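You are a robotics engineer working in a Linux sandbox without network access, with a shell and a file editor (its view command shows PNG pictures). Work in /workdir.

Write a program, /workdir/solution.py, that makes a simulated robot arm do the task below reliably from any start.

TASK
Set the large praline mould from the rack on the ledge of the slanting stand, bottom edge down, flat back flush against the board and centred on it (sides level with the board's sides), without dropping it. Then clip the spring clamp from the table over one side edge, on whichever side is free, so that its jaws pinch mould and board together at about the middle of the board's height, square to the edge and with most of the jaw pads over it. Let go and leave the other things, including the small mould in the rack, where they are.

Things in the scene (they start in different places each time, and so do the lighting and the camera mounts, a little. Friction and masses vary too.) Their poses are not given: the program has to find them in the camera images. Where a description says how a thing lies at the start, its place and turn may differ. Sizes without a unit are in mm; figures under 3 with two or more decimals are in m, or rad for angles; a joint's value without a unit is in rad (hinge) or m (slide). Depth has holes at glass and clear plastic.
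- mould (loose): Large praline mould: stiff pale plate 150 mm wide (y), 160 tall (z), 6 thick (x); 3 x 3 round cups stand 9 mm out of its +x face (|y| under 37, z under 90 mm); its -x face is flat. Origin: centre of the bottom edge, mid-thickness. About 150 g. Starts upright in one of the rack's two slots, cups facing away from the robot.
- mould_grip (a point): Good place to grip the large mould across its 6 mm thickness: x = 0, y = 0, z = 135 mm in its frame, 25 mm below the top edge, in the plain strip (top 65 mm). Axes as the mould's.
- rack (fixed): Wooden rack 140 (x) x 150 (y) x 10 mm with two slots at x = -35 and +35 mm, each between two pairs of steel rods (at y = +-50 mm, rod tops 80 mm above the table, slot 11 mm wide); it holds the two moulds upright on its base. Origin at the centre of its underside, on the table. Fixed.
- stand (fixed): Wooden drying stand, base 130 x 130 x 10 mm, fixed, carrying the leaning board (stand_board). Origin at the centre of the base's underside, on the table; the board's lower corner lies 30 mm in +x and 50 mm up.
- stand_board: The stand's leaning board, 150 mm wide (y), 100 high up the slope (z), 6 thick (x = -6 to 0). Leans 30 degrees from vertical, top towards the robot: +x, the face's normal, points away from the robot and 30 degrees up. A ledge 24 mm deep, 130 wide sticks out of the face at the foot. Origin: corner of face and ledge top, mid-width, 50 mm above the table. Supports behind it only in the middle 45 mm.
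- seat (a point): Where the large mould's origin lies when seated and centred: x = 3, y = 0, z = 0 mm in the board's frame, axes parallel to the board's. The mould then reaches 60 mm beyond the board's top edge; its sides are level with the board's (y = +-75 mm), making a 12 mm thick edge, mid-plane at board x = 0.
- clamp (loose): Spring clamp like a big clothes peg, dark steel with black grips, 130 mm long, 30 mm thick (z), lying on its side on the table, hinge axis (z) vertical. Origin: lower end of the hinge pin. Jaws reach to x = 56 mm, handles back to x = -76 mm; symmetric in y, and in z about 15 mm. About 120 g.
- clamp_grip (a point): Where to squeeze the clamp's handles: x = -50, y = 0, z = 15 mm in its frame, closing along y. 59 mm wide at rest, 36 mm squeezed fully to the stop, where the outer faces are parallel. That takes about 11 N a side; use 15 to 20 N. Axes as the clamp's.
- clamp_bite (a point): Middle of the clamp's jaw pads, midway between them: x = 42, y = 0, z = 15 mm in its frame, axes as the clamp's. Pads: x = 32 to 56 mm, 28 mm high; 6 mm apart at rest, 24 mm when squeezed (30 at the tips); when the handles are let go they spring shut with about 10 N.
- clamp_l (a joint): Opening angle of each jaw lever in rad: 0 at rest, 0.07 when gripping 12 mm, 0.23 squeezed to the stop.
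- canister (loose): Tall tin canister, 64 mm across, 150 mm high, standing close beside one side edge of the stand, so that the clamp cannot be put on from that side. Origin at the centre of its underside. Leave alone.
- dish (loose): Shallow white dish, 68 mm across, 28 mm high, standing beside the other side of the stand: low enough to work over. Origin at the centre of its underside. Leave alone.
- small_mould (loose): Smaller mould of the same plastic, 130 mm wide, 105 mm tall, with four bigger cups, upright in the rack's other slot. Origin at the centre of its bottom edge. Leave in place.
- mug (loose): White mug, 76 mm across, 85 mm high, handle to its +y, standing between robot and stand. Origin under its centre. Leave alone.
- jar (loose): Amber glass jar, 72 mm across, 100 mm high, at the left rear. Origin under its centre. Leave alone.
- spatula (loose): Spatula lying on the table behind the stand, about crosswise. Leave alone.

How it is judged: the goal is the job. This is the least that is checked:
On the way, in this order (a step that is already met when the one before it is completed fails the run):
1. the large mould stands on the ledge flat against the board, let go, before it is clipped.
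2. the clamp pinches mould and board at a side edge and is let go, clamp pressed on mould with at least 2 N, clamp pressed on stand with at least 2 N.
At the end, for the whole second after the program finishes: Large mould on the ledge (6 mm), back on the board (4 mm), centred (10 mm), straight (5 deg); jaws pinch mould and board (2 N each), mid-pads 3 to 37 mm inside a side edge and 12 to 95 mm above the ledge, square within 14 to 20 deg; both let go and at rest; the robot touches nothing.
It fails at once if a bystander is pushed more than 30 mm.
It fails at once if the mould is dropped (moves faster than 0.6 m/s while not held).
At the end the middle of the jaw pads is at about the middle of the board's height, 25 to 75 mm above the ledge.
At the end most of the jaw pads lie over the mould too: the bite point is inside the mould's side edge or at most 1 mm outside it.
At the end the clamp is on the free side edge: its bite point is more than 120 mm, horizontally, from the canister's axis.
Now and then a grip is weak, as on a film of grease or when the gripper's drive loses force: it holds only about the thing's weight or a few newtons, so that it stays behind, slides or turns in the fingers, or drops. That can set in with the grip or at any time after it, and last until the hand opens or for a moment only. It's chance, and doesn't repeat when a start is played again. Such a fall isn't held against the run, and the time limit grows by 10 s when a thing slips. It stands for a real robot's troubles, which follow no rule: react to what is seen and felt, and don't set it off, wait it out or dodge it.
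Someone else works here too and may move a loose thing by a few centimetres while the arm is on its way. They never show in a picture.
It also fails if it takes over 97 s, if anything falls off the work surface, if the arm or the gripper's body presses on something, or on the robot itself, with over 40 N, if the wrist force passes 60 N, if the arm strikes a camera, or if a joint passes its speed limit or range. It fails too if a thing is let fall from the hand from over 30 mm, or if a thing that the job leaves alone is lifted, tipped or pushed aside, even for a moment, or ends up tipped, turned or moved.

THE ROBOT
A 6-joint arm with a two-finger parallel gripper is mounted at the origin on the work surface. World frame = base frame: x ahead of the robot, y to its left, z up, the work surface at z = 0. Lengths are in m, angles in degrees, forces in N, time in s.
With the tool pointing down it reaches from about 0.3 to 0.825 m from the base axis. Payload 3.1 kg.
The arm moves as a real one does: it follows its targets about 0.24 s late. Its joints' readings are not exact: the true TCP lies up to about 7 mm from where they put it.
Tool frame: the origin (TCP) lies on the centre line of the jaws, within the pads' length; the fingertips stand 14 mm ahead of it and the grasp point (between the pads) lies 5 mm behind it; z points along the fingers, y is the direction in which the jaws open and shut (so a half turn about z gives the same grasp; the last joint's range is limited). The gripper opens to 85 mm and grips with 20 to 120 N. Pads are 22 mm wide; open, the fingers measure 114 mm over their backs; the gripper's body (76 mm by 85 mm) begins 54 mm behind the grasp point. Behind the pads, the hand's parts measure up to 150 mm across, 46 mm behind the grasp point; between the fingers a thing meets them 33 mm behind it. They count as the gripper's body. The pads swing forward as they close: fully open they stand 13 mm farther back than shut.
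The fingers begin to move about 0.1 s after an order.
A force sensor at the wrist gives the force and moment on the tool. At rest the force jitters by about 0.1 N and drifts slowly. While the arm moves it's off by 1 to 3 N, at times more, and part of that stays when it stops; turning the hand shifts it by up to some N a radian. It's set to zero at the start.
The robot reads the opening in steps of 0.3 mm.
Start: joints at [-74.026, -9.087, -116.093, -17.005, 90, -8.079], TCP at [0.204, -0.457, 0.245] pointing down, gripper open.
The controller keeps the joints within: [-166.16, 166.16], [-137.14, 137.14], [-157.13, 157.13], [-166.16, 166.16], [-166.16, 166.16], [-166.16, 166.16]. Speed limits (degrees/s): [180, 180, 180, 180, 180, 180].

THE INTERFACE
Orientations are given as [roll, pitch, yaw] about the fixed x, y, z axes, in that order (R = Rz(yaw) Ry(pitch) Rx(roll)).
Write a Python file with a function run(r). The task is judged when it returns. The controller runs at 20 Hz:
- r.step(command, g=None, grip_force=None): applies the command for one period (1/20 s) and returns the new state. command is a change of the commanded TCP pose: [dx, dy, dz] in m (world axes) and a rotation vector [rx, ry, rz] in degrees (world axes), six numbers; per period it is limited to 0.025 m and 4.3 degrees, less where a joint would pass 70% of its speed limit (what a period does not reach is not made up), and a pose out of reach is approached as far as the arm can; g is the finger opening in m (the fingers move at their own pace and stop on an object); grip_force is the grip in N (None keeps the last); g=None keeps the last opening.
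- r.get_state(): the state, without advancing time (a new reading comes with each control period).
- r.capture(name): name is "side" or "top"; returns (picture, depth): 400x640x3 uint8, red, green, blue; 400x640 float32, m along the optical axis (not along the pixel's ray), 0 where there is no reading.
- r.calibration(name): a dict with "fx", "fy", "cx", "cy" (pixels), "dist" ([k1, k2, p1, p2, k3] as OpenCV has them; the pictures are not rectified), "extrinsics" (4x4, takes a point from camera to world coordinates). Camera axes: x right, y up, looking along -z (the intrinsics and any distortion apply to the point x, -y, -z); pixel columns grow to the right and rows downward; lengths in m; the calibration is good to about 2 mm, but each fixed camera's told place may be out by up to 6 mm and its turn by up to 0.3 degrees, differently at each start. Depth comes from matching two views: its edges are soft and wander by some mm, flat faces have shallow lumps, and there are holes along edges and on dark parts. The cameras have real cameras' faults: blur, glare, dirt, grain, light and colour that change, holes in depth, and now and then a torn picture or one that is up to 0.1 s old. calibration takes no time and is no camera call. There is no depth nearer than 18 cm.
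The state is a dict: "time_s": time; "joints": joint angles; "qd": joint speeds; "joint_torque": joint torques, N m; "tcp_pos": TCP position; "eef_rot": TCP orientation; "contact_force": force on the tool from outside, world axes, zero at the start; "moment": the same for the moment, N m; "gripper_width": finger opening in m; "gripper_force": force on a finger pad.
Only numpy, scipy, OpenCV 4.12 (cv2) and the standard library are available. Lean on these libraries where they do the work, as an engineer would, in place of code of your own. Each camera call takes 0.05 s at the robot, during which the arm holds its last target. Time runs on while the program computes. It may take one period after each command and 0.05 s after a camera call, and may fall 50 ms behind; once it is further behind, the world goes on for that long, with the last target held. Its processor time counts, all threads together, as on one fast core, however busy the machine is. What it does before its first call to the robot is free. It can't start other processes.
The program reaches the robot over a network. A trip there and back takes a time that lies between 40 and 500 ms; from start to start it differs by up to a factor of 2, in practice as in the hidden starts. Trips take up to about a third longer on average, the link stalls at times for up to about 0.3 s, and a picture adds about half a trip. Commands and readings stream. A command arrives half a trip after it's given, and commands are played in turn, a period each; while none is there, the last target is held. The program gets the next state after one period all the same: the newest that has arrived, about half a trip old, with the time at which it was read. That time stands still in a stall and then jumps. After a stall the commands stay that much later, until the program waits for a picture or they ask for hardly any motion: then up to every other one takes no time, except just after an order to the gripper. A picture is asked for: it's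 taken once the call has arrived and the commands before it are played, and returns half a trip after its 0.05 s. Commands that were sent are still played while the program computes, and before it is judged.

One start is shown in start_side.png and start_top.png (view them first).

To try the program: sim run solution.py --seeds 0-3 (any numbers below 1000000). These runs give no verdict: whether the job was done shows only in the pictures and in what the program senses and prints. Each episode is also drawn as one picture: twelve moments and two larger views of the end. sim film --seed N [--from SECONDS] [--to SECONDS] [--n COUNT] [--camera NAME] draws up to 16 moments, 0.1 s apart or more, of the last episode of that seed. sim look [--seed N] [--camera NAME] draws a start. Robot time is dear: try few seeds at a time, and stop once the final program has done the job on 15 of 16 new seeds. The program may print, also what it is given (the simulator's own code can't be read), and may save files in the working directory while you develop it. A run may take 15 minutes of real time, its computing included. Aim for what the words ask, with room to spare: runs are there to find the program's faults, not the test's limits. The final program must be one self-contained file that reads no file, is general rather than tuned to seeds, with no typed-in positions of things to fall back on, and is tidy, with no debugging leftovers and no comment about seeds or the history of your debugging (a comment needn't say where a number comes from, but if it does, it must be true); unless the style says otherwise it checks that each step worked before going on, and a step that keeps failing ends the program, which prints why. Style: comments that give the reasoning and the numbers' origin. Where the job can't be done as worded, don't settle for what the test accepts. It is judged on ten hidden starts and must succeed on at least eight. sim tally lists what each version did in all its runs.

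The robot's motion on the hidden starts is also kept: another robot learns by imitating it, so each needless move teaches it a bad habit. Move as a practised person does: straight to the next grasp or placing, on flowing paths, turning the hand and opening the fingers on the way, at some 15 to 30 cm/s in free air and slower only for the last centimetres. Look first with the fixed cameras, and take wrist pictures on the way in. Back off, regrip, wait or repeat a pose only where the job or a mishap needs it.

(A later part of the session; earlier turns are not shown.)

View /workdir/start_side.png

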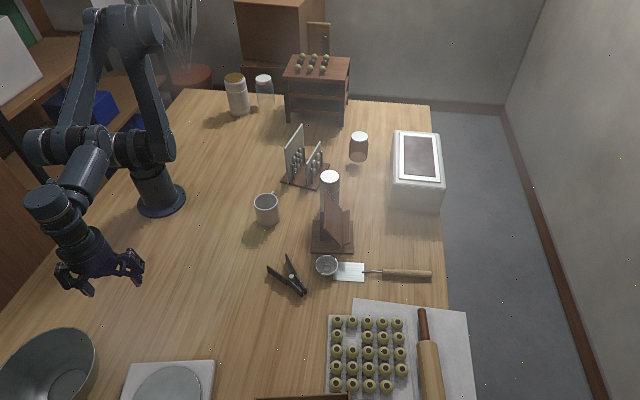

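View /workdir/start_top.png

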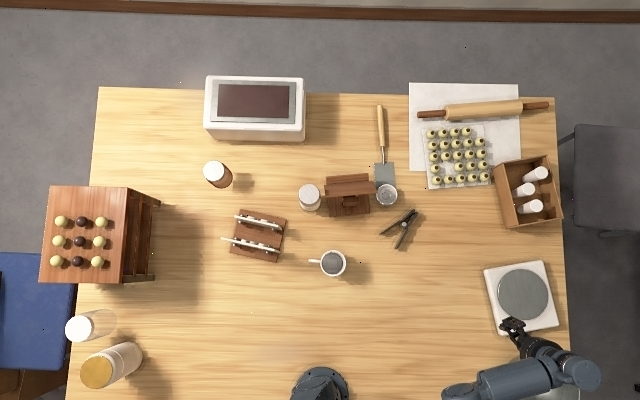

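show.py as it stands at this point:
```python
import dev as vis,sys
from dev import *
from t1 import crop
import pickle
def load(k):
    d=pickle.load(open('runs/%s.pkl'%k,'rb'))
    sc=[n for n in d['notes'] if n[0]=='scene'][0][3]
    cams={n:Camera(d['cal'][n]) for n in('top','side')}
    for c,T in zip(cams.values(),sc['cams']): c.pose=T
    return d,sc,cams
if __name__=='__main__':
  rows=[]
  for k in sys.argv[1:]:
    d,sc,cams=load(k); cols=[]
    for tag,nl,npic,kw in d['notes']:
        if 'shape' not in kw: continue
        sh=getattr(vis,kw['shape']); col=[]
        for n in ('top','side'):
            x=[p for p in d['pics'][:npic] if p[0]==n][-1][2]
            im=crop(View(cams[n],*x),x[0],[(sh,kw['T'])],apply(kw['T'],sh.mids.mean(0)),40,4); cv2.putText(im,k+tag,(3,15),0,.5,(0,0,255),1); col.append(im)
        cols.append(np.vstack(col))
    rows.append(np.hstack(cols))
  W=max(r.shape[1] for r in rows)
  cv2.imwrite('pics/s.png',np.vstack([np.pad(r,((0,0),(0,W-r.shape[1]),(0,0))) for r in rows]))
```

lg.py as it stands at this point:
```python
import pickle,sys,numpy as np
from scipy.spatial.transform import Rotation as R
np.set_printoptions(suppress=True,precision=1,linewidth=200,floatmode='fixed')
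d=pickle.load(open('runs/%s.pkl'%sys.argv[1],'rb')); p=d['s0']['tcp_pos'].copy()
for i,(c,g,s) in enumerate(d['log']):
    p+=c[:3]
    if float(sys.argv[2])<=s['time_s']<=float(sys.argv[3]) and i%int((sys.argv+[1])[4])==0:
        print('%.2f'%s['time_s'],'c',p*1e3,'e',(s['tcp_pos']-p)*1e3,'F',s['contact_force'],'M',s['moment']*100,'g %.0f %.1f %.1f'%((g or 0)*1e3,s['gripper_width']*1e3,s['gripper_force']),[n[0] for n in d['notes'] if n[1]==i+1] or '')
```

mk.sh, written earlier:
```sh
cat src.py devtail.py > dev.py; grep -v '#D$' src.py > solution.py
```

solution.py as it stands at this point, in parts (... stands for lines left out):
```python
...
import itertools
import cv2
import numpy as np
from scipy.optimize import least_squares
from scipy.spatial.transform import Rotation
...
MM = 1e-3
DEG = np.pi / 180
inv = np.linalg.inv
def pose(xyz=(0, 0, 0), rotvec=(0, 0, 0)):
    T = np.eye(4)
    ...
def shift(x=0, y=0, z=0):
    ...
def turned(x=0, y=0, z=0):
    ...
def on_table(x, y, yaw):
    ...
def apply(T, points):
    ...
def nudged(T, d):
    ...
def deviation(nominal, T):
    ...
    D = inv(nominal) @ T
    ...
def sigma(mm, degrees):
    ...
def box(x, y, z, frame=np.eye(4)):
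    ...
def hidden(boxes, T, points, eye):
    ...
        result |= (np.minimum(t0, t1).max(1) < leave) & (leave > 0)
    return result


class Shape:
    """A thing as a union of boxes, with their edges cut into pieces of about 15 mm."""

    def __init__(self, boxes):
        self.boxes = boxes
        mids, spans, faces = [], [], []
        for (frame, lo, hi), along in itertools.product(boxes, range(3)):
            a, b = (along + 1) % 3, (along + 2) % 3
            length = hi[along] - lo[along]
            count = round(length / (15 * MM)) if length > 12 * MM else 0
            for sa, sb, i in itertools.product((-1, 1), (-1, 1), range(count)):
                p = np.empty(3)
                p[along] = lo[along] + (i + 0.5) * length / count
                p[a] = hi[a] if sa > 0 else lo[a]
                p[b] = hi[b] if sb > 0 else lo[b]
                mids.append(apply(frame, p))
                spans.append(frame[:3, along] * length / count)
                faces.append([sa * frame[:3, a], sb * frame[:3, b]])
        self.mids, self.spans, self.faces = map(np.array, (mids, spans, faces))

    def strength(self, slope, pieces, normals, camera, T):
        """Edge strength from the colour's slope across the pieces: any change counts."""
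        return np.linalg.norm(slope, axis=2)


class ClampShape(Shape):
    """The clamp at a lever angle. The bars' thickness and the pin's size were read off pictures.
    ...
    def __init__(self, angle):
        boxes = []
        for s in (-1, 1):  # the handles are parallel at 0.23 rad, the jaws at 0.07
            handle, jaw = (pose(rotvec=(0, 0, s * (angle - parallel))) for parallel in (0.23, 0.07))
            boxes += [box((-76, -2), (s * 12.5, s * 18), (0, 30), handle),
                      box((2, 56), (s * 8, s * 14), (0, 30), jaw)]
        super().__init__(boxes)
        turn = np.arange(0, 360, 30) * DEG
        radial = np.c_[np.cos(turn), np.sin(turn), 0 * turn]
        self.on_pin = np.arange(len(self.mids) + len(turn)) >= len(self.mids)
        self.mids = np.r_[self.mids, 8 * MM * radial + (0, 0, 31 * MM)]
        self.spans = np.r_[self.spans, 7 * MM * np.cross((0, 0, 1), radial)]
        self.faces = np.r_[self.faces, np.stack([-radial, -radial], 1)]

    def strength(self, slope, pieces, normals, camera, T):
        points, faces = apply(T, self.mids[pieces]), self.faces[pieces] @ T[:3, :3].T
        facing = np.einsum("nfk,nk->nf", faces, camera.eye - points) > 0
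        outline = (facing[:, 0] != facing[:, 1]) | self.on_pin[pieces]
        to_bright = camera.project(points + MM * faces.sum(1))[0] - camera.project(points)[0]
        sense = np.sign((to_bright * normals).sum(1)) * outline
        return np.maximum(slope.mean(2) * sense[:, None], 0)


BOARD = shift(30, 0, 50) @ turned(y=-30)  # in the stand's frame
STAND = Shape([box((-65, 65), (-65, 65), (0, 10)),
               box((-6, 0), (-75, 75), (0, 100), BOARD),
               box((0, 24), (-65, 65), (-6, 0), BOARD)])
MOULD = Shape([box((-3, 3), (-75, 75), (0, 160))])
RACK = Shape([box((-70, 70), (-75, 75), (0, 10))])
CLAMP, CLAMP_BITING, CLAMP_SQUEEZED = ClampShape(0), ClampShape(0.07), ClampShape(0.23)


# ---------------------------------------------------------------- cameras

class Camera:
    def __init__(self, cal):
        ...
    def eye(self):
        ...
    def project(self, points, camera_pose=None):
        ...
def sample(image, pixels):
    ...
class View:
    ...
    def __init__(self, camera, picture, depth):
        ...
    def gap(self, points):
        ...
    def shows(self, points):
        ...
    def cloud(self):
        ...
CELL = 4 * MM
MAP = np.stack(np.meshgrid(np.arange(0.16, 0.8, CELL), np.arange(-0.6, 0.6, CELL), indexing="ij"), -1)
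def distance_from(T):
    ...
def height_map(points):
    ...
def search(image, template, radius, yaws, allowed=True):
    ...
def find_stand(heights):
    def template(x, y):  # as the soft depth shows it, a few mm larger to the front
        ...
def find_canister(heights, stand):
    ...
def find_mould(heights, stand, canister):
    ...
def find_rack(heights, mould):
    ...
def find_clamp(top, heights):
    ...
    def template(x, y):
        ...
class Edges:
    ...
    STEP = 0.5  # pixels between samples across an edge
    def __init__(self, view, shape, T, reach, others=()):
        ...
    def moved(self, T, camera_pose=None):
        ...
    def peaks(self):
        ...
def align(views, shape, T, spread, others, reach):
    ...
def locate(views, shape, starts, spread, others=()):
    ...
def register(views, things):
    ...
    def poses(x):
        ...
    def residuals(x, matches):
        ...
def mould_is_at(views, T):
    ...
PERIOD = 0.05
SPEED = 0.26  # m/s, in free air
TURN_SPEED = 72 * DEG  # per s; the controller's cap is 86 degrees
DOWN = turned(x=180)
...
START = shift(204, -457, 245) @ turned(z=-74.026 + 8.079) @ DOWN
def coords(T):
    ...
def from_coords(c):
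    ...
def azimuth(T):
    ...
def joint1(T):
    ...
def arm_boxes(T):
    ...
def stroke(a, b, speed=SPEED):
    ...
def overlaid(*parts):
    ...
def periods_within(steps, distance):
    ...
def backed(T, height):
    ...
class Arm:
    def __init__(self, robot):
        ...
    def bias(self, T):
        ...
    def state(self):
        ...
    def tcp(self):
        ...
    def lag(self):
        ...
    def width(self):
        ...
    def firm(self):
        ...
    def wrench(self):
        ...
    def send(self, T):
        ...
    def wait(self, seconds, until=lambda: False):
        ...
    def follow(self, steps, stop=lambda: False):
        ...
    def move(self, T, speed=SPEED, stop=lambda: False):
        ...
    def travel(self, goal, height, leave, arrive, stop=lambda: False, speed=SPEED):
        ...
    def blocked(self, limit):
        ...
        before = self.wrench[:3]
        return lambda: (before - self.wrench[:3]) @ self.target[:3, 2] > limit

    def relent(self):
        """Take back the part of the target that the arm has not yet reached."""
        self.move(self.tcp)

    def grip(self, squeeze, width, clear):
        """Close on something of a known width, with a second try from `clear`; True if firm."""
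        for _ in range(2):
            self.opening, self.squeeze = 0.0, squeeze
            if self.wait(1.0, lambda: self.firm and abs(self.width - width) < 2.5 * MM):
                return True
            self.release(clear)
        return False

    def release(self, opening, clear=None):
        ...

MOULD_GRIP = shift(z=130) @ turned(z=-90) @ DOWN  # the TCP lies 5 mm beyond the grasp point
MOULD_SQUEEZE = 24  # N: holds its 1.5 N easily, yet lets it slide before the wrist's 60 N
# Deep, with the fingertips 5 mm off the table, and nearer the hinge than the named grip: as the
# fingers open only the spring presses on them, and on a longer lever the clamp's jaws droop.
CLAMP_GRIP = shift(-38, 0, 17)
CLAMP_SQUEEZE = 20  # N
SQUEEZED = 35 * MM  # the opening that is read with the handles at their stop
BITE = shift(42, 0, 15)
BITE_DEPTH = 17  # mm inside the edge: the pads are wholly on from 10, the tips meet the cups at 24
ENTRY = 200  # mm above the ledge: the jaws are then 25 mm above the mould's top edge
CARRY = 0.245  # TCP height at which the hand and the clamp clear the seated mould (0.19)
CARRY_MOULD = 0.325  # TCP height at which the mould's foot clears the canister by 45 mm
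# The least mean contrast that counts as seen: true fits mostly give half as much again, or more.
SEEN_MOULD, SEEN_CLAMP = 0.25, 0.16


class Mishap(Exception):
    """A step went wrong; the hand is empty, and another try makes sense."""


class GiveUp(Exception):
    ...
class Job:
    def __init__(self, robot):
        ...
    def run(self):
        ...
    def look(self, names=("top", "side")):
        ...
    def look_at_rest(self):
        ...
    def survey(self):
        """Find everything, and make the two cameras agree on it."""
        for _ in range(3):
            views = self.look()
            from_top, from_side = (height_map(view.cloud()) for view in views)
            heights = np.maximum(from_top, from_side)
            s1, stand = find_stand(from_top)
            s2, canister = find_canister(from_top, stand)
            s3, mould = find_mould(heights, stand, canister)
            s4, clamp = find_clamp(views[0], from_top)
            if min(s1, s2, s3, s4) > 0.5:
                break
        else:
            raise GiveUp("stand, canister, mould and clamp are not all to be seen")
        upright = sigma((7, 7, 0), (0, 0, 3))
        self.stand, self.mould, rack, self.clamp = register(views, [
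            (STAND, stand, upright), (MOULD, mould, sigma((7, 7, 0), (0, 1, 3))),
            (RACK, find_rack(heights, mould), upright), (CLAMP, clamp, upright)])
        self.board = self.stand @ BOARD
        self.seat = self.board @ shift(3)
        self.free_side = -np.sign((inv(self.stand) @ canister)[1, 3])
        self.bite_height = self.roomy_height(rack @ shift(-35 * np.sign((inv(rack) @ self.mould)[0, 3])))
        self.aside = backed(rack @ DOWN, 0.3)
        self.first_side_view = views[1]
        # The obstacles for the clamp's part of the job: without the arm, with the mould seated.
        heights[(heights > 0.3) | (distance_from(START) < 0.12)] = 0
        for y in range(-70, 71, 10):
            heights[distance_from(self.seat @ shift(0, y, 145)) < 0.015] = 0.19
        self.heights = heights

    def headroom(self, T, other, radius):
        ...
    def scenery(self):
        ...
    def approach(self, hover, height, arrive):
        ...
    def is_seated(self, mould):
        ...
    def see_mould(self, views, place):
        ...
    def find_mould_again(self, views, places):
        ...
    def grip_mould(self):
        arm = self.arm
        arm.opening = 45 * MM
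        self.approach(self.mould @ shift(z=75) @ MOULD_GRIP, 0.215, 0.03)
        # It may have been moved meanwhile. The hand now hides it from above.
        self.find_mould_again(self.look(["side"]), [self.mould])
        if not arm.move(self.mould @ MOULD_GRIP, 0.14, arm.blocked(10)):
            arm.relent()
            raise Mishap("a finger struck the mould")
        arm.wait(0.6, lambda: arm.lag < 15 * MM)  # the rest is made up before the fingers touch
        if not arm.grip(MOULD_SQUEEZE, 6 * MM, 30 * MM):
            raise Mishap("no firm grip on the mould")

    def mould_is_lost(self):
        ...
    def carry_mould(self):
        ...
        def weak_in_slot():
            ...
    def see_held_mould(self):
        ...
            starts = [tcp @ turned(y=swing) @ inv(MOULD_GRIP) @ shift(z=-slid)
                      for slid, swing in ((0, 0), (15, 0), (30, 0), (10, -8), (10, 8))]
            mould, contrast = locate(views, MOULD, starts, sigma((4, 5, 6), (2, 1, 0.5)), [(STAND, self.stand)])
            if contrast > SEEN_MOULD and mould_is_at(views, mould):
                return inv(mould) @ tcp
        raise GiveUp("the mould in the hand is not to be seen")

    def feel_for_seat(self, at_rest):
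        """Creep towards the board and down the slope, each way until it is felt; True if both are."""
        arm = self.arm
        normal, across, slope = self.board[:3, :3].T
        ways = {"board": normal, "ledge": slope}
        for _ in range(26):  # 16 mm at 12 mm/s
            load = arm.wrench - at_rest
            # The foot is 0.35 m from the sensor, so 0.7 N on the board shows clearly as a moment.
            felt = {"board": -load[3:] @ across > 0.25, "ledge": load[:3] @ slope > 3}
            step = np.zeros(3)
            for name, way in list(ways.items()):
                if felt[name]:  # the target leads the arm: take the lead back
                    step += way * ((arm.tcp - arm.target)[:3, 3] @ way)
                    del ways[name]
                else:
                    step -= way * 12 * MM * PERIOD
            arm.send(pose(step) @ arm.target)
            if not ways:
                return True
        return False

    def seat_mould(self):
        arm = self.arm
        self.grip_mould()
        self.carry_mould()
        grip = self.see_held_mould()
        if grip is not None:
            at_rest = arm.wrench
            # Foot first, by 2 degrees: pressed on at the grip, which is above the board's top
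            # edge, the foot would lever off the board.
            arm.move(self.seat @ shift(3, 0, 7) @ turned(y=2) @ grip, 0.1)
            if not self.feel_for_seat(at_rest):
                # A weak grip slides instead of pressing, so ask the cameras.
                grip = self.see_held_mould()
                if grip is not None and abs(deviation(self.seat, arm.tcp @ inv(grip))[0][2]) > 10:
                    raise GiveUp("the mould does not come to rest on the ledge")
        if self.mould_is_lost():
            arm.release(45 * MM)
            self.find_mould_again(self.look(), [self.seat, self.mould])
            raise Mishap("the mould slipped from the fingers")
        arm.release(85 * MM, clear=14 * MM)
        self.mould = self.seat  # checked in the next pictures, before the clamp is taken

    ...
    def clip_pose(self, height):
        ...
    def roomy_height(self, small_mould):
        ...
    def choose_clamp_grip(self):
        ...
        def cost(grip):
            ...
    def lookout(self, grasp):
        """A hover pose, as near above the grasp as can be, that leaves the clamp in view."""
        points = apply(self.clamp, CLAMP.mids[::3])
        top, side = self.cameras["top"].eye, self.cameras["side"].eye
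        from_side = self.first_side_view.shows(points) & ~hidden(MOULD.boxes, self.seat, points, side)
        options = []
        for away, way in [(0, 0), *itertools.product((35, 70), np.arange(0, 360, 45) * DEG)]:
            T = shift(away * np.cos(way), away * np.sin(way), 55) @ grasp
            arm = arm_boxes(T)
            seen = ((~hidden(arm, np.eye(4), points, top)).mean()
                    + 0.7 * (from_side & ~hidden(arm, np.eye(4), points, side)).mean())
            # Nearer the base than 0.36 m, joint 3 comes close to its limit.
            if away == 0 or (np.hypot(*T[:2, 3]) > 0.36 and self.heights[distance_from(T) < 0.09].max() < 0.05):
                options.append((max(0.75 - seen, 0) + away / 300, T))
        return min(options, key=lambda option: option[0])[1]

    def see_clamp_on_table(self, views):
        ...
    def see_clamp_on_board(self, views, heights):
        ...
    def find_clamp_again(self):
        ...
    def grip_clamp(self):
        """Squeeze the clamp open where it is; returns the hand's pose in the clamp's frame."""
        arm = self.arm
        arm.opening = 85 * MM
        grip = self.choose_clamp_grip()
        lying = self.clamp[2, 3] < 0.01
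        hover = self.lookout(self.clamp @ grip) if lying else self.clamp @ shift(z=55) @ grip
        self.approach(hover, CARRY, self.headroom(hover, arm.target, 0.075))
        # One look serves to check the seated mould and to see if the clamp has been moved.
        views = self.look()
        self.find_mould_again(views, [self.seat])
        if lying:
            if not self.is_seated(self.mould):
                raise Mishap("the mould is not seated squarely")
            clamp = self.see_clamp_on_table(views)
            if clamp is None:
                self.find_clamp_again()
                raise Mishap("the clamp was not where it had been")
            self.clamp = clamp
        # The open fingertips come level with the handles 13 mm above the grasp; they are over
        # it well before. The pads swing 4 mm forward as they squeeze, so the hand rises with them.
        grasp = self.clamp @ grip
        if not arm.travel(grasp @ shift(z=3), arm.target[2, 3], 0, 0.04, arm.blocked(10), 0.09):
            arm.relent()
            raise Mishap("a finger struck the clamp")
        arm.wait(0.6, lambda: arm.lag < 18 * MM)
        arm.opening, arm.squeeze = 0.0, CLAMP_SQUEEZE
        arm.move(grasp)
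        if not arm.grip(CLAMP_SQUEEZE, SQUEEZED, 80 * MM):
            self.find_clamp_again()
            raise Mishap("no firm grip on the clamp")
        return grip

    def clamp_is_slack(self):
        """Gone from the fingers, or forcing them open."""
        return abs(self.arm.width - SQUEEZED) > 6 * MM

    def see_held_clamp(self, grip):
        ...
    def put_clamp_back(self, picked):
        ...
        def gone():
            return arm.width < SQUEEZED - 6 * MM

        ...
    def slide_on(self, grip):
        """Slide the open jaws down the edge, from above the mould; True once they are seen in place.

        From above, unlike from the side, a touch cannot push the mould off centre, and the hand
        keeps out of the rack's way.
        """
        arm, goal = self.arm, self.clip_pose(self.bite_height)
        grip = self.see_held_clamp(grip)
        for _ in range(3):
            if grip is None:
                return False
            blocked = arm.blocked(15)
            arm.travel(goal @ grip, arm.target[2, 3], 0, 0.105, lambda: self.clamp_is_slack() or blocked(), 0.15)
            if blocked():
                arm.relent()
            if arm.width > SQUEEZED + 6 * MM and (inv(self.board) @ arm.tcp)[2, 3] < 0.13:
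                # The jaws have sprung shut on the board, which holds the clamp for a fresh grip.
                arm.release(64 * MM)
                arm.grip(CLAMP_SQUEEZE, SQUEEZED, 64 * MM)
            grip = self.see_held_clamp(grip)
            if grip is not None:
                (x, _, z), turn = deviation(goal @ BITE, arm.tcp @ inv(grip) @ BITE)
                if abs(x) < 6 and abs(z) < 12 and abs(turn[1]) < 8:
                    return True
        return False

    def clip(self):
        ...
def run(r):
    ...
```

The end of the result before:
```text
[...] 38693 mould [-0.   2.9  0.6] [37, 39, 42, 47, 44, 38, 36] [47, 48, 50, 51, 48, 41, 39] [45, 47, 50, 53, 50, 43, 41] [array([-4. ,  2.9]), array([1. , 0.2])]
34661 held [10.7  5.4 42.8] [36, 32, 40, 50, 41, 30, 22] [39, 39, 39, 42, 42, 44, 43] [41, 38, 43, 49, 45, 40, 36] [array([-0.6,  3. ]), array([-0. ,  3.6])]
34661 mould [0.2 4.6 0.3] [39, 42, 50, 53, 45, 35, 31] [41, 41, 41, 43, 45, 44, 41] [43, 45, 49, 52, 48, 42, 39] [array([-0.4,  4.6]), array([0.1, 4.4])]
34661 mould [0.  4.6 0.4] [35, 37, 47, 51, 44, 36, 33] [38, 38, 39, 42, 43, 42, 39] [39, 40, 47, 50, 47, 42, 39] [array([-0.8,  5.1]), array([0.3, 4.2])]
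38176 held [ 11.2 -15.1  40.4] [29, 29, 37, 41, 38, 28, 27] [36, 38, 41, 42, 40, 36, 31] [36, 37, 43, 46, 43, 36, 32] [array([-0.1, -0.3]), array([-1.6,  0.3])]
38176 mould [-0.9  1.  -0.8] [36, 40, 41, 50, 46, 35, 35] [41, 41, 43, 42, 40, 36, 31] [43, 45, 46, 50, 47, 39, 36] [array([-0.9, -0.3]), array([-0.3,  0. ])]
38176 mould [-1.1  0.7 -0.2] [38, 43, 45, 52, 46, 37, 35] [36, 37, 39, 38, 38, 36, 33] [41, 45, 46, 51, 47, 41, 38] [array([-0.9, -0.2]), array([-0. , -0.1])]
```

```bash
cd /workdir; cat > t11.py <<'E'
from show import *
np.set_printoptions(suppress=True,precision=2,linewidth=200)
for k in sys.argv[1:]:
    d,sc,cams=load(k)
    for n,sl in (('top',np.s_[70:200,400:560]),('side',np.s_[290:400,320:480])):
        P=[p[2][0][sl].astype(float).mean(2) for p in d['pics'] if p[0]==n]
        print(k,n,np.array([cv2.phaseCorrelate(P[0],p)[0] for p in P]).T.round(2).tolist())
    vs=[View(cams[n],*[p for p in d['pics'] if p[0]==n][0][2]) for n in('top','side')]
    for v in vs: print([round(float(align([v],STAND,sc['S']@shift(y=y),sigma((.01,.01,0),(0,0,0)),[],3)[1])*100) for y in range(-6,7,1)])
d,sc,cams=load('34661'); seat=sc['S']@BOARD@shift(3); R=[]
for n in('top','side'):
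    P=[p[2] for p in d['pics'] if p[0]==n]
    R.append(np.hstack([crop(View(cams[n],*x),x[0],it,apply(seat,np.array([0,0,.05])),40,8) for x,it in((P[0],[(STAND,sc['S'])]),(P[-4],[]),(P[-4],[(STAND,sc['S']),(MOULD,seat)]))]))
cv2.imwrite('pics/s.png',np.vstack(R))
E
python3 t11.py 34661 38693 35976
```

View /workdir/pics/s.png

```text
34661 top [[0.0, 0.01, 0.01, 0.01, 0.0, 0.01], [0.5, 0.5, 0.5, 0.5, 0.5, 0.49]]
34661 side [[0.0, -0.01, -0.03, -0.01, -0.01, -0.01, -0.01], [0.0, -0.01, -0.01, -0.01, -0.01, 0.0, -0.02]]
[37, 38, 40, 42, 43, 45, 46, 44, 43, 43, 42, 39, 37]
[45, 47, 48, 49, 49, 49, 49, 50, 51, 51, 51, 50, 50]
38693 top [[0.0, 0.05, 0.05, 0.12, 0.1, 0.13], [0.5, 0.5, 0.52, 0.49, 0.5, 0.51]]
38693 side [[0.0, -0.01, 0.02, -0.03, -0.02, -0.03, 0.0], [0.0, -0.01, 0.0, 0.01, -0.01, -0.03, -0.02]]
[36, 36, 36, 38, 42, 43, 45, 44, 42, 38, 36, 34, 34]
[48, 49, 49, 50, 51, 52, 52, 51, 49, 48, 46, 43, 43]
35976 top [[0.0, 0.01, 0.01, 0.0, 0.0, 0.03], [0.5, 0.51, 0.51, 0.51, 0.51, 0.51]]
35976 side [[0.0, -0.02, 0.02, -0.0, 0.02, -0.01, 0.0], [0.0, -0.0, -0.01, 0.01, -0.01, 0.01, -0.01]]
[39, 40, 42, 44, 46, 47, 48, 47, 45, 42, 40, 39, 38]
[44, 44, 43, 44, 46, 48, 49, 49, 47, 44, 43, 43, 41]
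```

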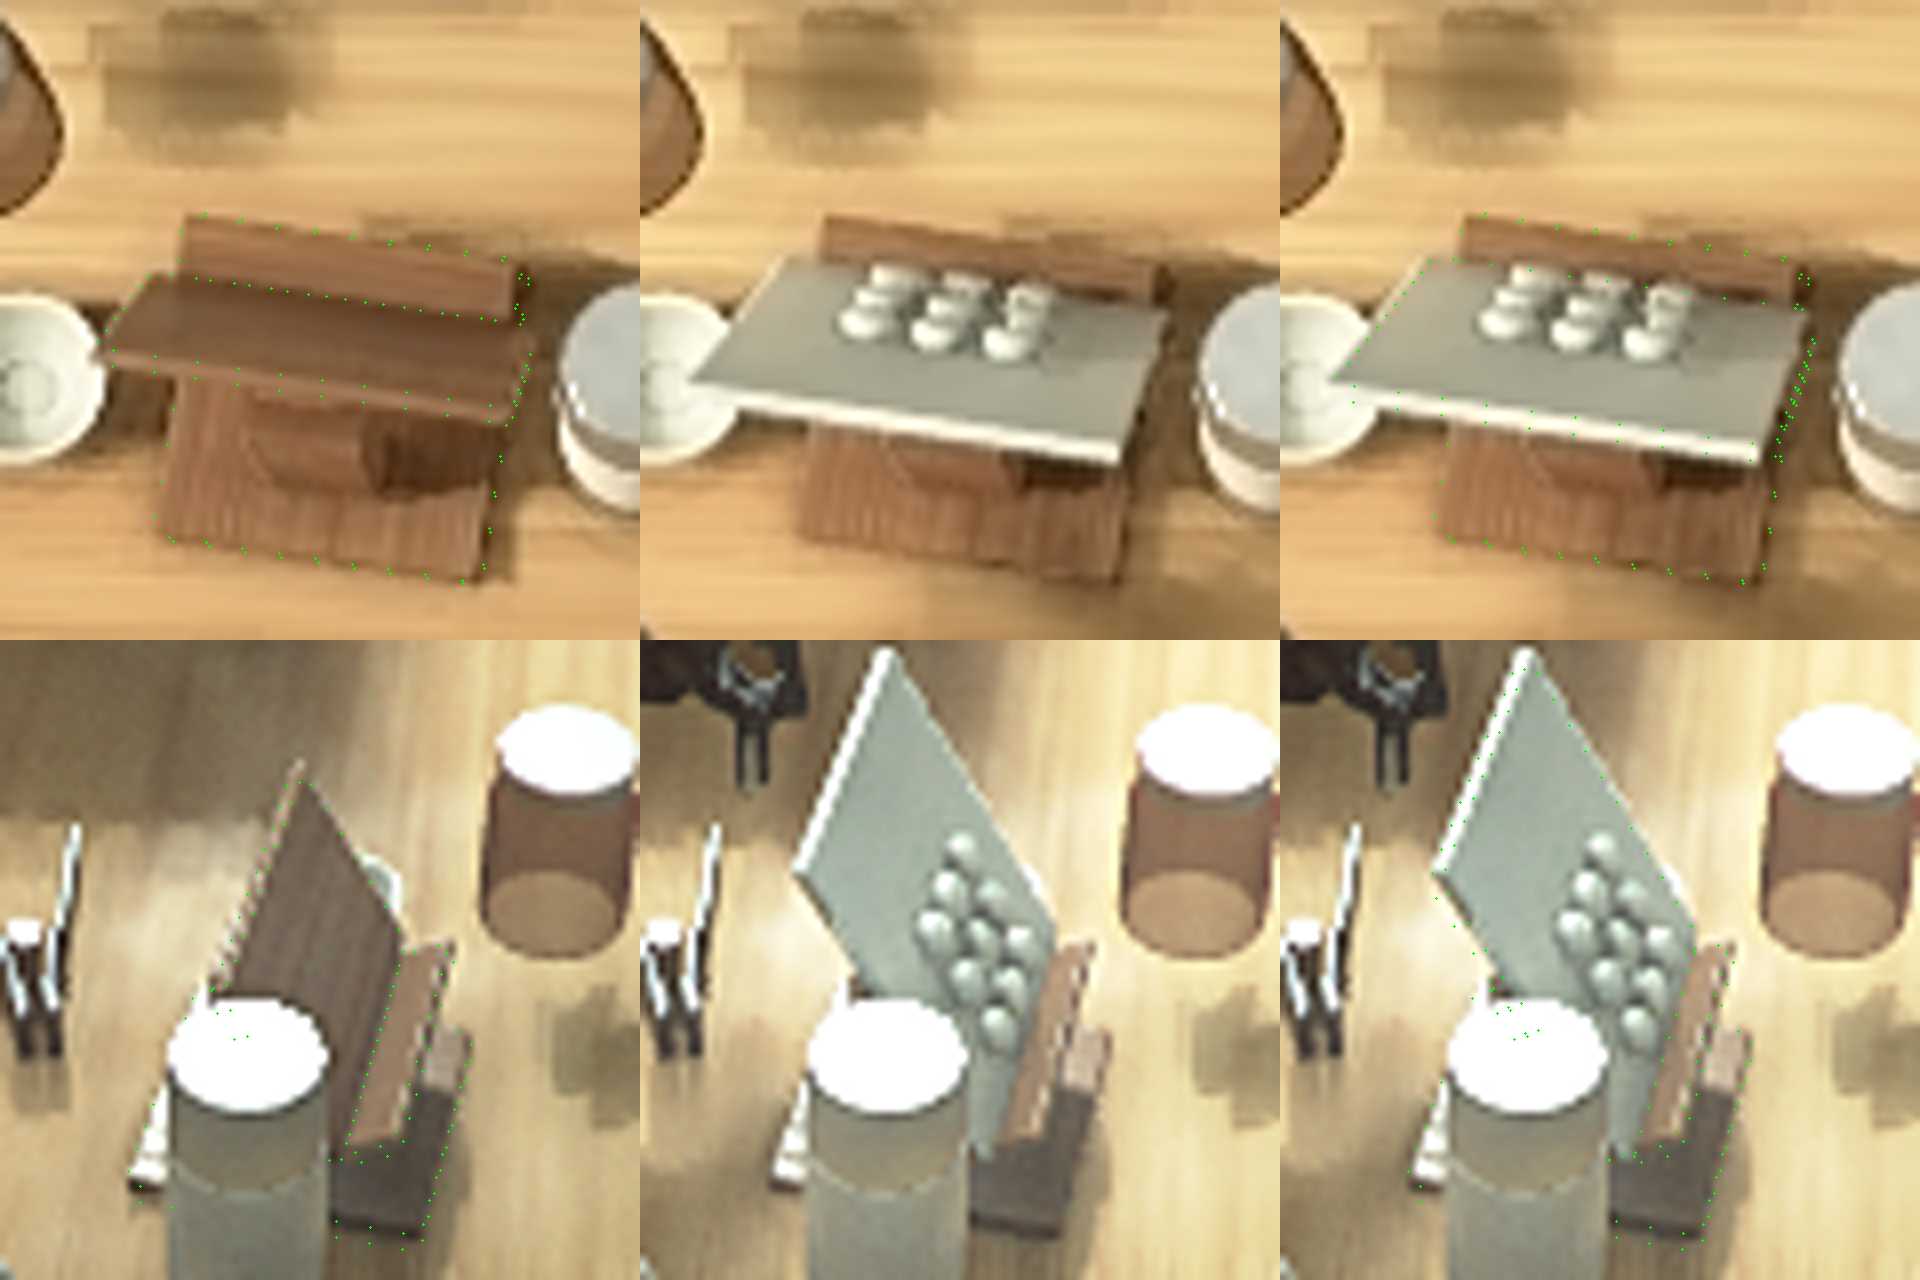

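```bash
cd /workdir; python3 lg.py 34661 14.3 17 2; python3 lg.py 38176 5.6 7.2 2
```

```text
14.32 c [452.0 249.1   5.9] e [-0.1 -2.0 11.5] F [-0.4 -0.2 -0.5] M [-0.8  0.8 -0.4] g 0 84.9 0.0 
14.41 c [452.0 249.1   7.7] e [-0.1 -2.0  6.3] F [ 0.4  0.1 -0.2] M [-0.2  0.4  1.6] g 0 84.9 0.0 
14.52 c [452.0 249.1   8.7] e [-0.0 -1.9  3.3] F [-0.2 -0.2 -0.3] M [ 0.1 -0.0 -0.2] g 0 78.4 0.0 
14.61 c [452.0 249.1   8.7] e [-0.0 -1.9  3.0] F [ 0.2 -0.1 -0.4] M [  4.7 -12.8  -1.0] g 0 65.8 0.5 
14.72 c [452.0 249.1   8.7] e [ 0.9 -0.8  4.5] F [-3.4  1.1 19.1] M [24.8 72.2  3.9] g 0 50.0 15.2 
14.81 c [452.0 249.1   8.7] e [ 2.0 -0.1  6.0] F [ 0.2  3.6 19.7] M [64.3  4.0 19.6] g 0 39.6 18.0 
14.92 c [452.0 249.1   8.7] e [ 1.9 -0.1  6.1] F [ 0.9  3.6 17.8] M [64.4 -7.7 22.9] g 0 39.3 17.9 
15.02 c [452.0 249.1   8.7] e [ 1.9 -0.2  6.1] F [ 1.2  3.9 17.2] M [ 72.1 -12.8  23.7] g 0 39.3 17.9 
15.11 c [452.0 249.1   8.7] e [ 1.9 -0.2  6.1] F [ 1.4  3.8 16.7] M [ 70.8 -19.1  23.3] g 0 39.3 18.0 
15.22 c [452.0 249.1   8.7] e [ 1.9 -0.2  6.1] F [ 1.6  3.9 16.5] M [ 71.6 -21.2  23.9] g 0 39.3 18.0 
15.32 c [452.0 249.1   8.7] e [ 1.9 -0.2  6.1] F [ 1.5  4.0 16.5] M [ 72.2 -20.1  24.4] g 0 39.3 18.0 
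15.41 c [452.0 249.1   8.7] e [ 1.9 -0.2  6.1] F [ 1.5  4.0 16.5] M [ 72.4 -21.8  22.8] g 0 39.3 18.0 
15.52 c [452.0 249.1   8.7] e [ 1.9 -0.2  6.1] F [ 1.5  4.1 16.5] M [ 72.7 -20.5  24.4] g 0 39.3 18.0 
15.62 c [452.0 249.1   8.7] e [ 1.9 -0.2  6.1] F [ 1.4  4.0 16.4] M [ 71.7 -20.6  22.6] g 80 39.3 18.0 
15.71 c [452.0 249.1   8.7] e [ 1.9 -0.2  6.1] F [ 1.6  4.1 16.4] M [ 71.4 -19.5  23.4] g 80 39.3 18.0 
15.82 c [452.0 249.1   8.7] e [ 0.8 -2.0  4.1] F [-0.2 -0.6 -1.1] M [-6.4  6.8 -2.5] g 80 51.3 6.8 
15.91 c [452.0 249.1   8.7] e [ 0.8 -2.4  4.0] F [0.2 0.1 0.4] M [ 1.6 -0.4  0.4] g 80 64.7 0.0 
16.02 c [452.0 249.1   8.7] e [ 0.4 -2.5  3.5] F [-0.2 -0.1  0.4] M [ 0.4  0.6 -0.1] g 80 79.2 0.0 
16.12 c [452.0 249.1   8.7] e [ 0.1 -2.6  3.2] F [-0.1 -0.1  0.2] M [-1.2  0.1 -0.1] g 0 80.0 0.0 
16.21 c [452.0 249.1   8.7] e [ 0.0 -2.9  3.1] F [-0.0 -0.3 -0.2] M [-1.6  0.8  0.2] g 0 80.0 0.0 
16.30 c [452.0 249.1   8.7] e [ 0.2 -2.8  3.6] F [-0.1 -0.1  0.1] M [-1.2 -0.2 -1.0] g 0 71.0 0.0 
16.42 c [452.0 249.1   8.7] e [ 0.7 -2.5  4.6] F [-2.4  1.6  8.1] M [38.9 54.7 -2.3] g 0 54.1 13.0 
16.49 c [452.0 249.1   8.7] e [ 1.1 -0.9  6.4] F [-1.2 -0.3 16.7] M [ 3.2 48.6  6.7] g 0 42.6 16.3 
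16.62 c [452.0 249.1   8.7] e [ 1.4 -0.6  7.2] F [ 0.3  1.4 13.1] M [28.7  8.3 20.3] g 0 37.1 18.4 
16.72 c [452.0 249.1   9.7] e [ 1.4 -0.6  6.2] F [ 0.4  1.1 12.9] M [23.6  5.0 20.3] g 0 37.1 18.4 
16.82 c [452.0 249.1  16.0] e [ 1.4 -0.6 -0.0] F [ 0.5  1.2 12.7] M [25.0  5.4 19.9] g 0 37.1 18.4 
16.91 c [452.0 249.1  30.9] e [  1.3  -0.6 -14.8] F [ 0.3  1.1 10.9] M [21.8  5.0 17.6] g 0 36.3 18.5 
5.62 c [455.1 260.1 131.6] e [ 1.4 -1.5 21.6] F [-1.1  0.8 -0.3] M [-0.4  0.6  3.5] g 45 45.0 0.0 
5.72 c [455.1 260.1 131.6] e [ 1.1 -1.5 13.7] F [-1.3  1.5 -1.0] M [0.1 0.8 4.1] g 0 45.0 0.0 
5.82 c [455.1 260.1 131.6] e [ 0.7 -1.6  9.1] F [-0.6  1.9 -0.1] M [0.2 1.9 3.2] g 0 45.0 0.0 
5.92 c [455.1 260.1 131.6] e [ 0.4 -1.7  6.7] F [-1.0  1.4 -0.1] M [-0.3  0.2  3.8] g 0 35.5 0.0 
6.03 c [455.1 260.1 131.6] e [ 0.3 -1.8  5.7] F [-1.1  1.0 -0.0] M [-1.0 -0.2  2.9] g 0 20.5 0.0 
6.12 c [455.1 260.1 131.6] e [-0.0 -1.4  5.2] F [-8.0 -2.5  8.7] M [-50.3 215.7  18.8] g 0 6.3 26.8 
6.22 c [455.1 260.1 132.6] e [-0.4 -0.9  4.2] F [-8.8 -0.1  8.3] M [-25.4 197.6  22.5] g 0 6.0 24.3 
6.33 c [455.1 260.1 138.7] e [-0.4 -0.9 -1.9] F [-8.5 -0.0  8.1] M [-26.7 196.3  24.0] g 0 6.0 24.2 
6.42 c [455.1 260.1 153.2] e [ -0.4  -0.9 -16.4] F [-8.6 -0.2  8.1] M [-25.6 195.8  22.7] g 0 6.0 24.2 
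6.52 c [455.0 260.0 175.0] e [ -1.0  -1.0 -38.1] F [-3.6  4.1  4.0] M [55.4 85.0 20.6] g 0 5.7 23.3 
6.60 c [455.0 260.0 199.5] e [ -3.2  -3.3 -61.5] F [-1.0  1.2 -3.7] M [-5.0  5.4  2.1] g 0 5.7 23.3 
6.72 c [455.0 260.0 224.1] e [ -1.9  -4.4 -70.8] F [-0.2  0.7 -2.6] M [-1.3 12.9  5.6] g 0 5.7 23.3 
6.82 c [455.2 259.0 248.8] e [ -1.7  -2.9 -76.7] F [-2.4  1.0 -2.5] M [ 1.0 21.5  7.4] g 0 5.7 23.3 
6.92 c [457.1 253.0 273.3] e [ -3.0   3.7 -77.4] F [-1.3  2.2 -1.1] M [ 1.4 21.8  6.5] g 0 5.7 23.2 
7.03 c [461.6 238.8 295.0] e [ -7.0  18.6 -75.2] F [-0.3  2.6 -2.0] M [-0.7  1.2  3.1] g 0 5.7 23.4 
7.12 c [468.4 217.5 309.6] e [-13.5  39.1 -67.4] F [-0.6  3.5 -2.2] M [1.9 1.9 2.9] g 0 5.7 23.4
```

```bash
cd /workdir; python3 - <<'E'
s=open('src.py').read()
def rep(a,b):
    global s
    assert s.count(a)==1,(s.count(a),a); s=s.replace(a,b)
rep('''    def __init__(self, boxes):
        self.boxes = boxes
        mids, spans, faces = [], [], []
''','''    def __init__(self, boxes, ring=None):
        """ring: radius and height in mm of a round top on the z axis, if there is one."""
        self.boxes = boxes
        mids, spans, faces = [], [], []
''')
rep('''        self.mids, self.spans, self.faces = map(np.array, (mids, spans, faces))
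''','''        straight = len(mids)
        if ring:
            radius, height = np.array(ring) * MM
            for turn in np.arange(0, 360, 24) * DEG:
                radial = np.array([np.cos(turn), np.sin(turn), 0])
                mids.append(radius * radial + (0, 0, height))
                spans.append(7 * MM * np.cross((0, 0, 1), radial))
                faces.append([-radial, -radial])
        self.mids, self.spans, self.faces = map(np.array, (mids, spans, faces))
        self.on_ring = np.arange(len(mids)) >= straight
''')
a=s.index('        super().__init__(boxes)'); b=s.index('\n    def strength',a)
s=s[:a]+'        super().__init__(boxes, ring=(8, 31))\n'+s[b:]
rep('self.on_pin[','self.on_ring[')
rep('CLAMP, CLAMP_BITING,','CANISTER_LID = Shape([], ring=(32, 150))\nCLAMP, CLAMP_BITING,')
rep('''        self.stand, self.mould, rack, self.clamp = register''','''        self.stand, self.mould, rack, self.clamp, canister = register''')
rep('''(CLAMP, clamp, upright)])''','''(CLAMP, clamp, upright),
            (CANISTER_LID, canister, sigma((7, 7, 1), (0, 0, 0)))])''')
rep("Rk=rack,","Rk=rack,C=canister,")
a=s.index('    def feel_for_seat'); b=s.index('    def seat_mould')
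s=s[:a]+'''    def feel_for_seat(self, at_rest):
        """Creep towards the board and down the slope, each way until it is felt; True if both are.

        The arm runs on for 0.3 s after a touch, and the ledge pushes back with some 10 N a mm,
        hence only 5 mm/s.
        """
        arm = self.arm
        normal, across, slope = self.board[:3, :3].T
        ways = {"board": normal, "ledge": slope}
        for _ in range(44):  # 11 mm
            load = arm.wrench - at_rest
            # The foot is 0.35 m from the sensor, so 0.7 N on the board shows clearly as a moment.
            felt = {"board": -load[3:] @ across > 0.25, "ledge": load[:3] @ slope > 2.5}
            step = np.zeros(3)
            for name, way in list(ways.items()):
                if felt[name]:
                    step += 1.5 * MM * way  # take back the run-on
                    del ways[name]
                    note(name,load,fmt(inv(self.seat)@arm.tcp@inv(self._g))) #D
                else:
                    step -= 5 * MM * PERIOD * way
            arm.send(pose(step) @ arm.target)
            if not ways:
                return True
        return False

'''+s[b:]
rep("            arm.move(self.seat @ shift(3, 0, 7) @","            self._g=grip #D\n            arm.move(self.seat @ shift(0.5, 0, 4) @")
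rep('''    def grip(self, squeeze, width, clear):
        """Close on something of a known width,''','''    def grip(self, squeeze, least, most, clear):
        """Close on something that is between two widths,''')
rep("abs(self.width - width) < 2.5 * MM","least < self.width < most")
rep("arm.grip(MOULD_SQUEEZE, 6 * MM, 30 * MM)","arm.grip(MOULD_SQUEEZE, 4 * MM, 8 * MM, 30 * MM)")
rep("arm.grip(CLAMP_SQUEEZE, SQUEEZED, 80 * MM)","arm.grip(CLAMP_SQUEEZE, *SQUEEZED, 80 * MM)")
rep("arm.grip(CLAMP_SQUEEZE, SQUEEZED, 64 * MM)","arm.grip(CLAMP_SQUEEZE, *SQUEEZED, 64 * MM)")
rep("SQUEEZED = 35 * MM  # the opening that is read with the handles at their stop","# Openings that mean the clamp is held open: 35 mm is read at the stop, and friction on the\n# table can hold back the last 5 mm until it is lifted.\nSQUEEZED = 30 * MM, 42 * MM")
rep("return abs(self.arm.width - SQUEEZED) > 6 * MM","return not SQUEEZED[0] < self.arm.width < SQUEEZED[1] + MM")
rep("arm.width < SQUEEZED - 6 * MM","arm.width < SQUEEZED[0]")
rep("arm.width > SQUEEZED + 6 * MM and","arm.width > SQUEEZED[1] and")
rep('''        arm.move(grasp)
''','''        arm.move(grasp @ shift(z=-3))
''')
rep("SEEN_MOULD, SEEN_CLAMP = 0.25, 0.16","SEEN_MOULD, SEEN_CLAMP = 0.25, 0.12")
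rep("# The least mean contrast that counts as seen: true fits mostly give half as much again, or more.","# The least mean contrast that counts as seen: true fits mostly give twice as much, and the\n# clamp's shape on bare table under 0.1.")
rep("if abs(x) < 6 and abs(z) < 12 and abs(turn[1]) < 8:","if abs(x) < 6 and abs(z) < 15 and abs(turn[1]) < 9:")
rep("""BITE_DEPTH = 17  # mm inside the edge: the pads are wholly on from 10, the tips meet the cups at 24""","""# In mm inside the edge. The pads are wholly on from 10, the tips would meet the cups at 24,
# and the clamp backs out by about 3 as it is let go.
BITE_DEPTH = 18""")
rep("(0.75 - seen, 0)","(0.8 - seen, 0)")
open('src.py','w').write(s)
E
sh mk.sh; sim run dev.py --seeds 7,9-13
```

```text
seed 7: ran (22.67 s, 0.76 s of it while the program computed)
  peaks (forces smoothed over 0.04 s; joint_speed as a share of its limit): {'wrist_N': 14.38, 'joint_speed': 0.46}
  printed:
    id 34661
      0.7 scene [602.7 137.6  -6.8] [ 471.2 -226.7   12.7] [465.3 215.2 -73.6] 1.0 [0.94 0.84 0.85 0.82] 50.0
      2.9 mould [ 0.2 -1.5  0.   0.  -0.1  0.1] 0.50 True
      8.6 held [-0.8 -6.8  2.7  0.4  0.1  0.3] 0.49
      9.6 board [ 0.302  0.621  0.311 -0.056 -0.283  0.066] [1.5 1.2 7.2 0.  1.8 0.1]
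     10.1 ledge [-0.447 -0.119  3.583 -0.195 -0.46   0.103] [ 1.2  0.4  2.5 -0.   1.9 -0. ]
     10.2 release [ 1.6  0.3  2.4 -0.   1.9 -0. ]
     10.5 lookout [0.   0.12 0.12 0.12 0.12 0.12 0.12 0.23 0.23 0.23 0.23 0.63]
     13.0 mould [ 0.1  3.   0.4 -0.   0.1  0.1] 0.52 True
     13.1 clamp [ 1.7 -0.7  0.   0.   0.   0.7] 0.25
     17.8 heldclamp [ 5.8 -2.4 -1.  -0.1  0.7  0.6] 0.26 [-43.8   3.3  16.9]
     20.0 heldclamp [ 0.4  2.   2.3 -0.3 -3.8  0.5] 0.30 [-44.    2.1  20.4]
     21.3 onboard [-2.6  0.   3.2  0.  -1.7  0. ] 0.33 126 16
     21.3 mould [-0.2  3.8  0.4  0.1  0.2 -0.3] 0.50 True
    Clipped 15 mm inside the edge and 53 mm above the ledge, 2 degrees off square.
seed 9: ran (23.07 s, 0.8 s of it while the program computed)
  peaks (forces smoothed over 0.04 s; joint_speed as a share of its limit): {'wrist_N': 14.51, 'joint_speed': 0.36}; upsets: ['clamp was moved 22 mm at 11.9 s']
  printed:
    id 36018
      0.7 scene [558.6  -3.6   5.9] [ 403.7 -294.   -14.4] [437.2 247.5  91.7] -1.0 [0.94 0.85 0.77 0.77] 50.0
      2.7 mould [-0.3 -0.2 -0.1 -0.   0.1  0.3] 0.48 True
      7.7 held [ 2.2 -0.5 -2.1 -0.1 -0.7 -0.5] 0.55
      9.5 board [ 0.325 -0.062  0.419  0.034 -0.265 -0.041] [-0.4  0.   1.5 -0.1  1.8  0. ]
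      9.7 ledge [ 2.448 -0.487  4.37   0.07  -1.26  -0.165] [-1.2  0.4  0.7 -0.   1.7  0. ]
      9.8 release [-1.4  0.5  0.3  0.   1.7  0. ]
     10.1 lookout [0.5  0.15 0.26 0.56 0.71 0.23 0.23 0.23]
     12.7 mould [ 1.6  0.5  0.5 -0.  -1.1 -0.2] 0.53 True
     12.8 clamp [-10.9  20.    0.    0.    0.    0.3] 0.30
     18.2 heldclamp [ 6.8  1.3  1.4  0.6 -3.6  1.2] 0.29 [-44.6   0.6  21. ]
     20.3 heldclamp [-0.5  0.2 -1.3  0.4  1.5  0.7] 0.30 [-44.2   1.5  20. ]
     21.7 onboard [-5.5  0.3 -7.2 -0.   6.1  0. ] 0.26 155 18
     21.7 mould [ 1.1 -0.2  0.4 -0.1 -1.  -0.5] 0.51 True
    Clipped 13 mm inside the edge and 43 mm above the ledge, 6 degrees off square.
seed 10: ran (28.07 s, 0.75 s of it while the program computed)
  peaks (forces smoothed over 0.04 s; joint_speed as a share of its limit): {'wrist_N': 15.62, 'joint_speed': 0.36}
  printed:
    id 38662
      0.8 scene [613.6 101.4 -11.6] [462.1 419.   38. ] [ 367.4 -428.5  -36.4] -1.0 [0.95 0.87 0.67 0.77] 50.0
      5.2 mould [-0.3  1.1  0.1  0.1  0.2  0.1] 0.43 True
     10.7 held [ 2.1  1.2 -1.4  0.4  0.3 -0.5] 0.42
     12.8 ledge [-0.698 -0.577  2.815 -0.115 -0.073 -0.021] [-0.5  0.9  1.6  0.1  1.7 -0. ]
     12.9 board [-1.776 -1.02   5.991 -0.176 -0.278 -0.026] [-0.6  0.8  1.5  0.1  1.7 -0.1]
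     12.9 release [-0.7  0.7  1.5  0.   1.6 -0.1]
     13.5 lookout [0.   0.42 0.34 0.12 0.12 0.12 0.12 0.12 0.26 0.75 0.4  0.23 0.23 0.23 0.23 0.23 0.48]
     17.4 mould [-0.7  1.3 -0.4  0.1  0.2  0. ] 0.52 True
     17.4 clamp [ 0.4  0.2  0.   0.   0.  -0.2] 0.25
     22.9 heldclamp [ 4.1  0.6 -3.5  0.2  0.1  0.5] 0.30 [-42.1   0.1  20.3]
     25.1 heldclamp [-1.8 -0.7  0.8  0.2  0.2  0.4] 0.24 [-40.3   1.5  19.1]
     26.7 onboard [-5.1  0.   0.4 -0.   1.9  0. ] 0.24 176 15
     26.7 mould [ 0.1  0.9 -0.1  0.1 -0.  -0.1] 0.50 True
    Clipped 13 mm inside the edge and 50 mm above the ledge, 2 degrees off square.
seed 11: ran (25.42 s, 0.78 s of it while the program computed)
  peaks (forces smoothed over 0.04 s; joint_speed as a share of its limit): {'wrist_N': 15.37, 'joint_speed': 0.4}
  printed:
    id 35677
      0.8 scene [567.9 -43.  -11.8] [405.2 391.9 -29.1] [ 400.8 -218.    34.4] -1.0 [0.95 0.84 0.66 0.81] 50.0
      5.0 mould [-0.8 -2.   0.2  0.1  1.3 -0.3] 0.53 True
     10.7 held [-0.4 -4.1  1.1 -0.5 -0.8 -0.2] 0.49
     12.0 board [ 0.547 -0.151  0.965 -0.139 -0.266  0.03 ] [ 0.3  0.2  4.1 -0.   1.9  0. ]
     12.4 ledge [-0.289  0.615  4.545 -0.197 -0.46   0.049] [0.1 0.5 2.1 0.  1.9 0. ]
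     12.5 release [0.2 0.8 2.  0.  1.9 0.1]
     12.8 lookout [0.   0.33 0.33 0.13 0.12 0.12 0.12 0.12 0.12 0.54 0.23 0.23 0.23 0.23]
     15.4 mould [-0.1  2.4 -0.7 -0.  -0.2  0. ] 0.39 True
     15.5 clamp [-0.1 -0.1  0.   0.   0.  -0.5] 0.29
     20.3 heldclamp [ 6.   2.1 -0.5  0.3  0.9  0.6] 0.25 [-44.   -1.1  16.2]
     22.6 heldclamp [ 0.2  0.5 -1.5  0.3  0.5  0.1] 0.21 [-44.3  -1.4  17. ]
     24.0 onboard [-2.9  0.9 -2.  -0.   1.  -0. ] 0.27 170 10
     24.1 mould [ 0.   2.1 -0.3  0.1  0.   0. ] 0.41 True
    Clipped 15 mm inside the edge and 48 mm above the ledge, 1 degrees off square.
seed 12: ran (23.72 s, 0.7 s of it while the program computed)
  peaks (forces smoothed over 0.04 s; joint_speed as a share of its limit): {'wrist_N': 20.54, 'joint_speed': 0.37}
  printed:
    id 36940
      0.7 scene [602.9 -20.5  -7.7] [ 376.5 -193.8   -9.2] [442.9 350.8  50.5] -1.0 [0.95 0.88 0.75 0.81] 50.0
      2.6 mould [-0.6  1.9  0.2 -0.1 -0.6 -0.2] 0.52 True
      7.6 held [-1.1 -1.5 -0.7 -0.1 -1.  -0.5] 0.61
      8.7 board [ 0.376 -0.058  0.512 -0.019 -0.28  -0.059] [ 0.4 -0.   4.6 -0.   1.9 -0. ]
      9.7 ledge [-1.087  0.469  4.186  0.024 -0.331 -0.145] [ 0.2  0.4 -0.7 -0.   2.  -0.1]
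      9.7 release [ 0.3  0.5 -0.7 -0.   2.  -0.1]
     10.0 lookout [0.38 0.38 0.24 0.12 0.12 0.12 0.42 0.64 0.66 0.46 0.23 0.23 0.23 0.23 0.23 0.71 0.82]
     13.5 mould [ 1.3  1.3  0.1 -0.1 -0.9 -0.5] 0.62 True
     13.6 clamp [-0.9  0.3  0.   0.   0.   0. ] 0.34
     18.9 heldclamp [ 6.9  4.2 -3.5  0.2  1.8  0.6] 0.32 [-45.   -3.2  17.8]
     21.0 heldclamp [-1.7 -2.3  3.3  0.5 -1.2 -0.3] 0.34 [-43.3  -1.3  16.2]
     22.3 onboard [-3.8  0.9  0.8  0.   0.3  0. ] 0.32 152 15
     22.4 mould [ 1.2  1.  -0.  -0.1 -0.9 -0.7] 0.60 True
    Clipped 14 mm inside the edge and 51 mm above the ledge, 0 degrees off square.
seed 13: ran (24.07 s, 0.67 s of it while the program computed)
  peaks (forces smoothed over 0.04 s; joint_speed as a share of its limit): {'wrist_N': 13.1, 'joint_speed': 0.51}; upsets: ['clamp was moved 32 mm at 11.7 s']
  printed:
    id 38410
      0.7 scene [616.  -11.4  -8.2] [ 478.1 -341.5    9.1] [447.6 226.8 -63.8] -1.0 [0.95 0.85 0.81 0.71] 50.0
      2.5 mould [-0.   0.5 -0.  -0.1  0.1 -0. ] 0.45 True
      7.9 held [ 0.6  1.4 -2.   0.3 -0.3 -0.2] 0.58
      9.8 board [ 0.982 -0.187  1.507 -0.064 -0.365  0.055] [-1.4  0.4  0.9  0.   1.8  0. ]
     10.0 ledge [ 0.454 -0.557  6.561 -0.259 -1.008  0.138] [-2.1  0.3  0.1 -0.   1.7  0. ]
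     10.1 release [-2.   0.2  0.1 -0.   1.7  0. ]
     10.4 lookout [0.   0.12 0.12 0.12 0.12 0.12 0.12 0.12 0.12 0.23 0.23 0.23 0.23 0.23 0.23 0.58 0.61]
     12.8 mould [-1.1 -0.4 -0.7  0.   0.5 -0.1] 0.57 True
     12.9 clamp [ 16.7 -27.3   0.    0.    0.    0.4] 0.26
     19.0 heldclamp [-0.8 -0.5 -2.6  0.2  2.4  0.2] 0.30 [-37.3   0.9  16.3]
     21.2 heldclamp [ 0.8 -0.6  0.3  0.1 -0.5 -0.3] 0.29 [-38.2   1.1  16.7]
     22.7 onboard [-1.   0.8  0.  -0.  -1.1  0. ] 0.30 169 7
     22.7 mould [-1.4 -0.4 -0.4 -0.   0.7 -0.1] 0.54 True
    Clipped 17 mm inside the edge and 50 mm above the ledge, 1 degrees off square.
seed 7 drawn, picture: /workdir/pics/film_36_7.png
seed 9 drawn, picture: /workdir/pics/film_36_9.png
seed 10 drawn, picture: /workdir/pics/film_36_10.png
seed 11 drawn, picture: /workdir/pics/film_36_11.png
seed 12 drawn, picture: /workdir/pics/film_36_12.png
seed 13 drawn, picture: /workdir/pics/film_36_13.png
6 run
```

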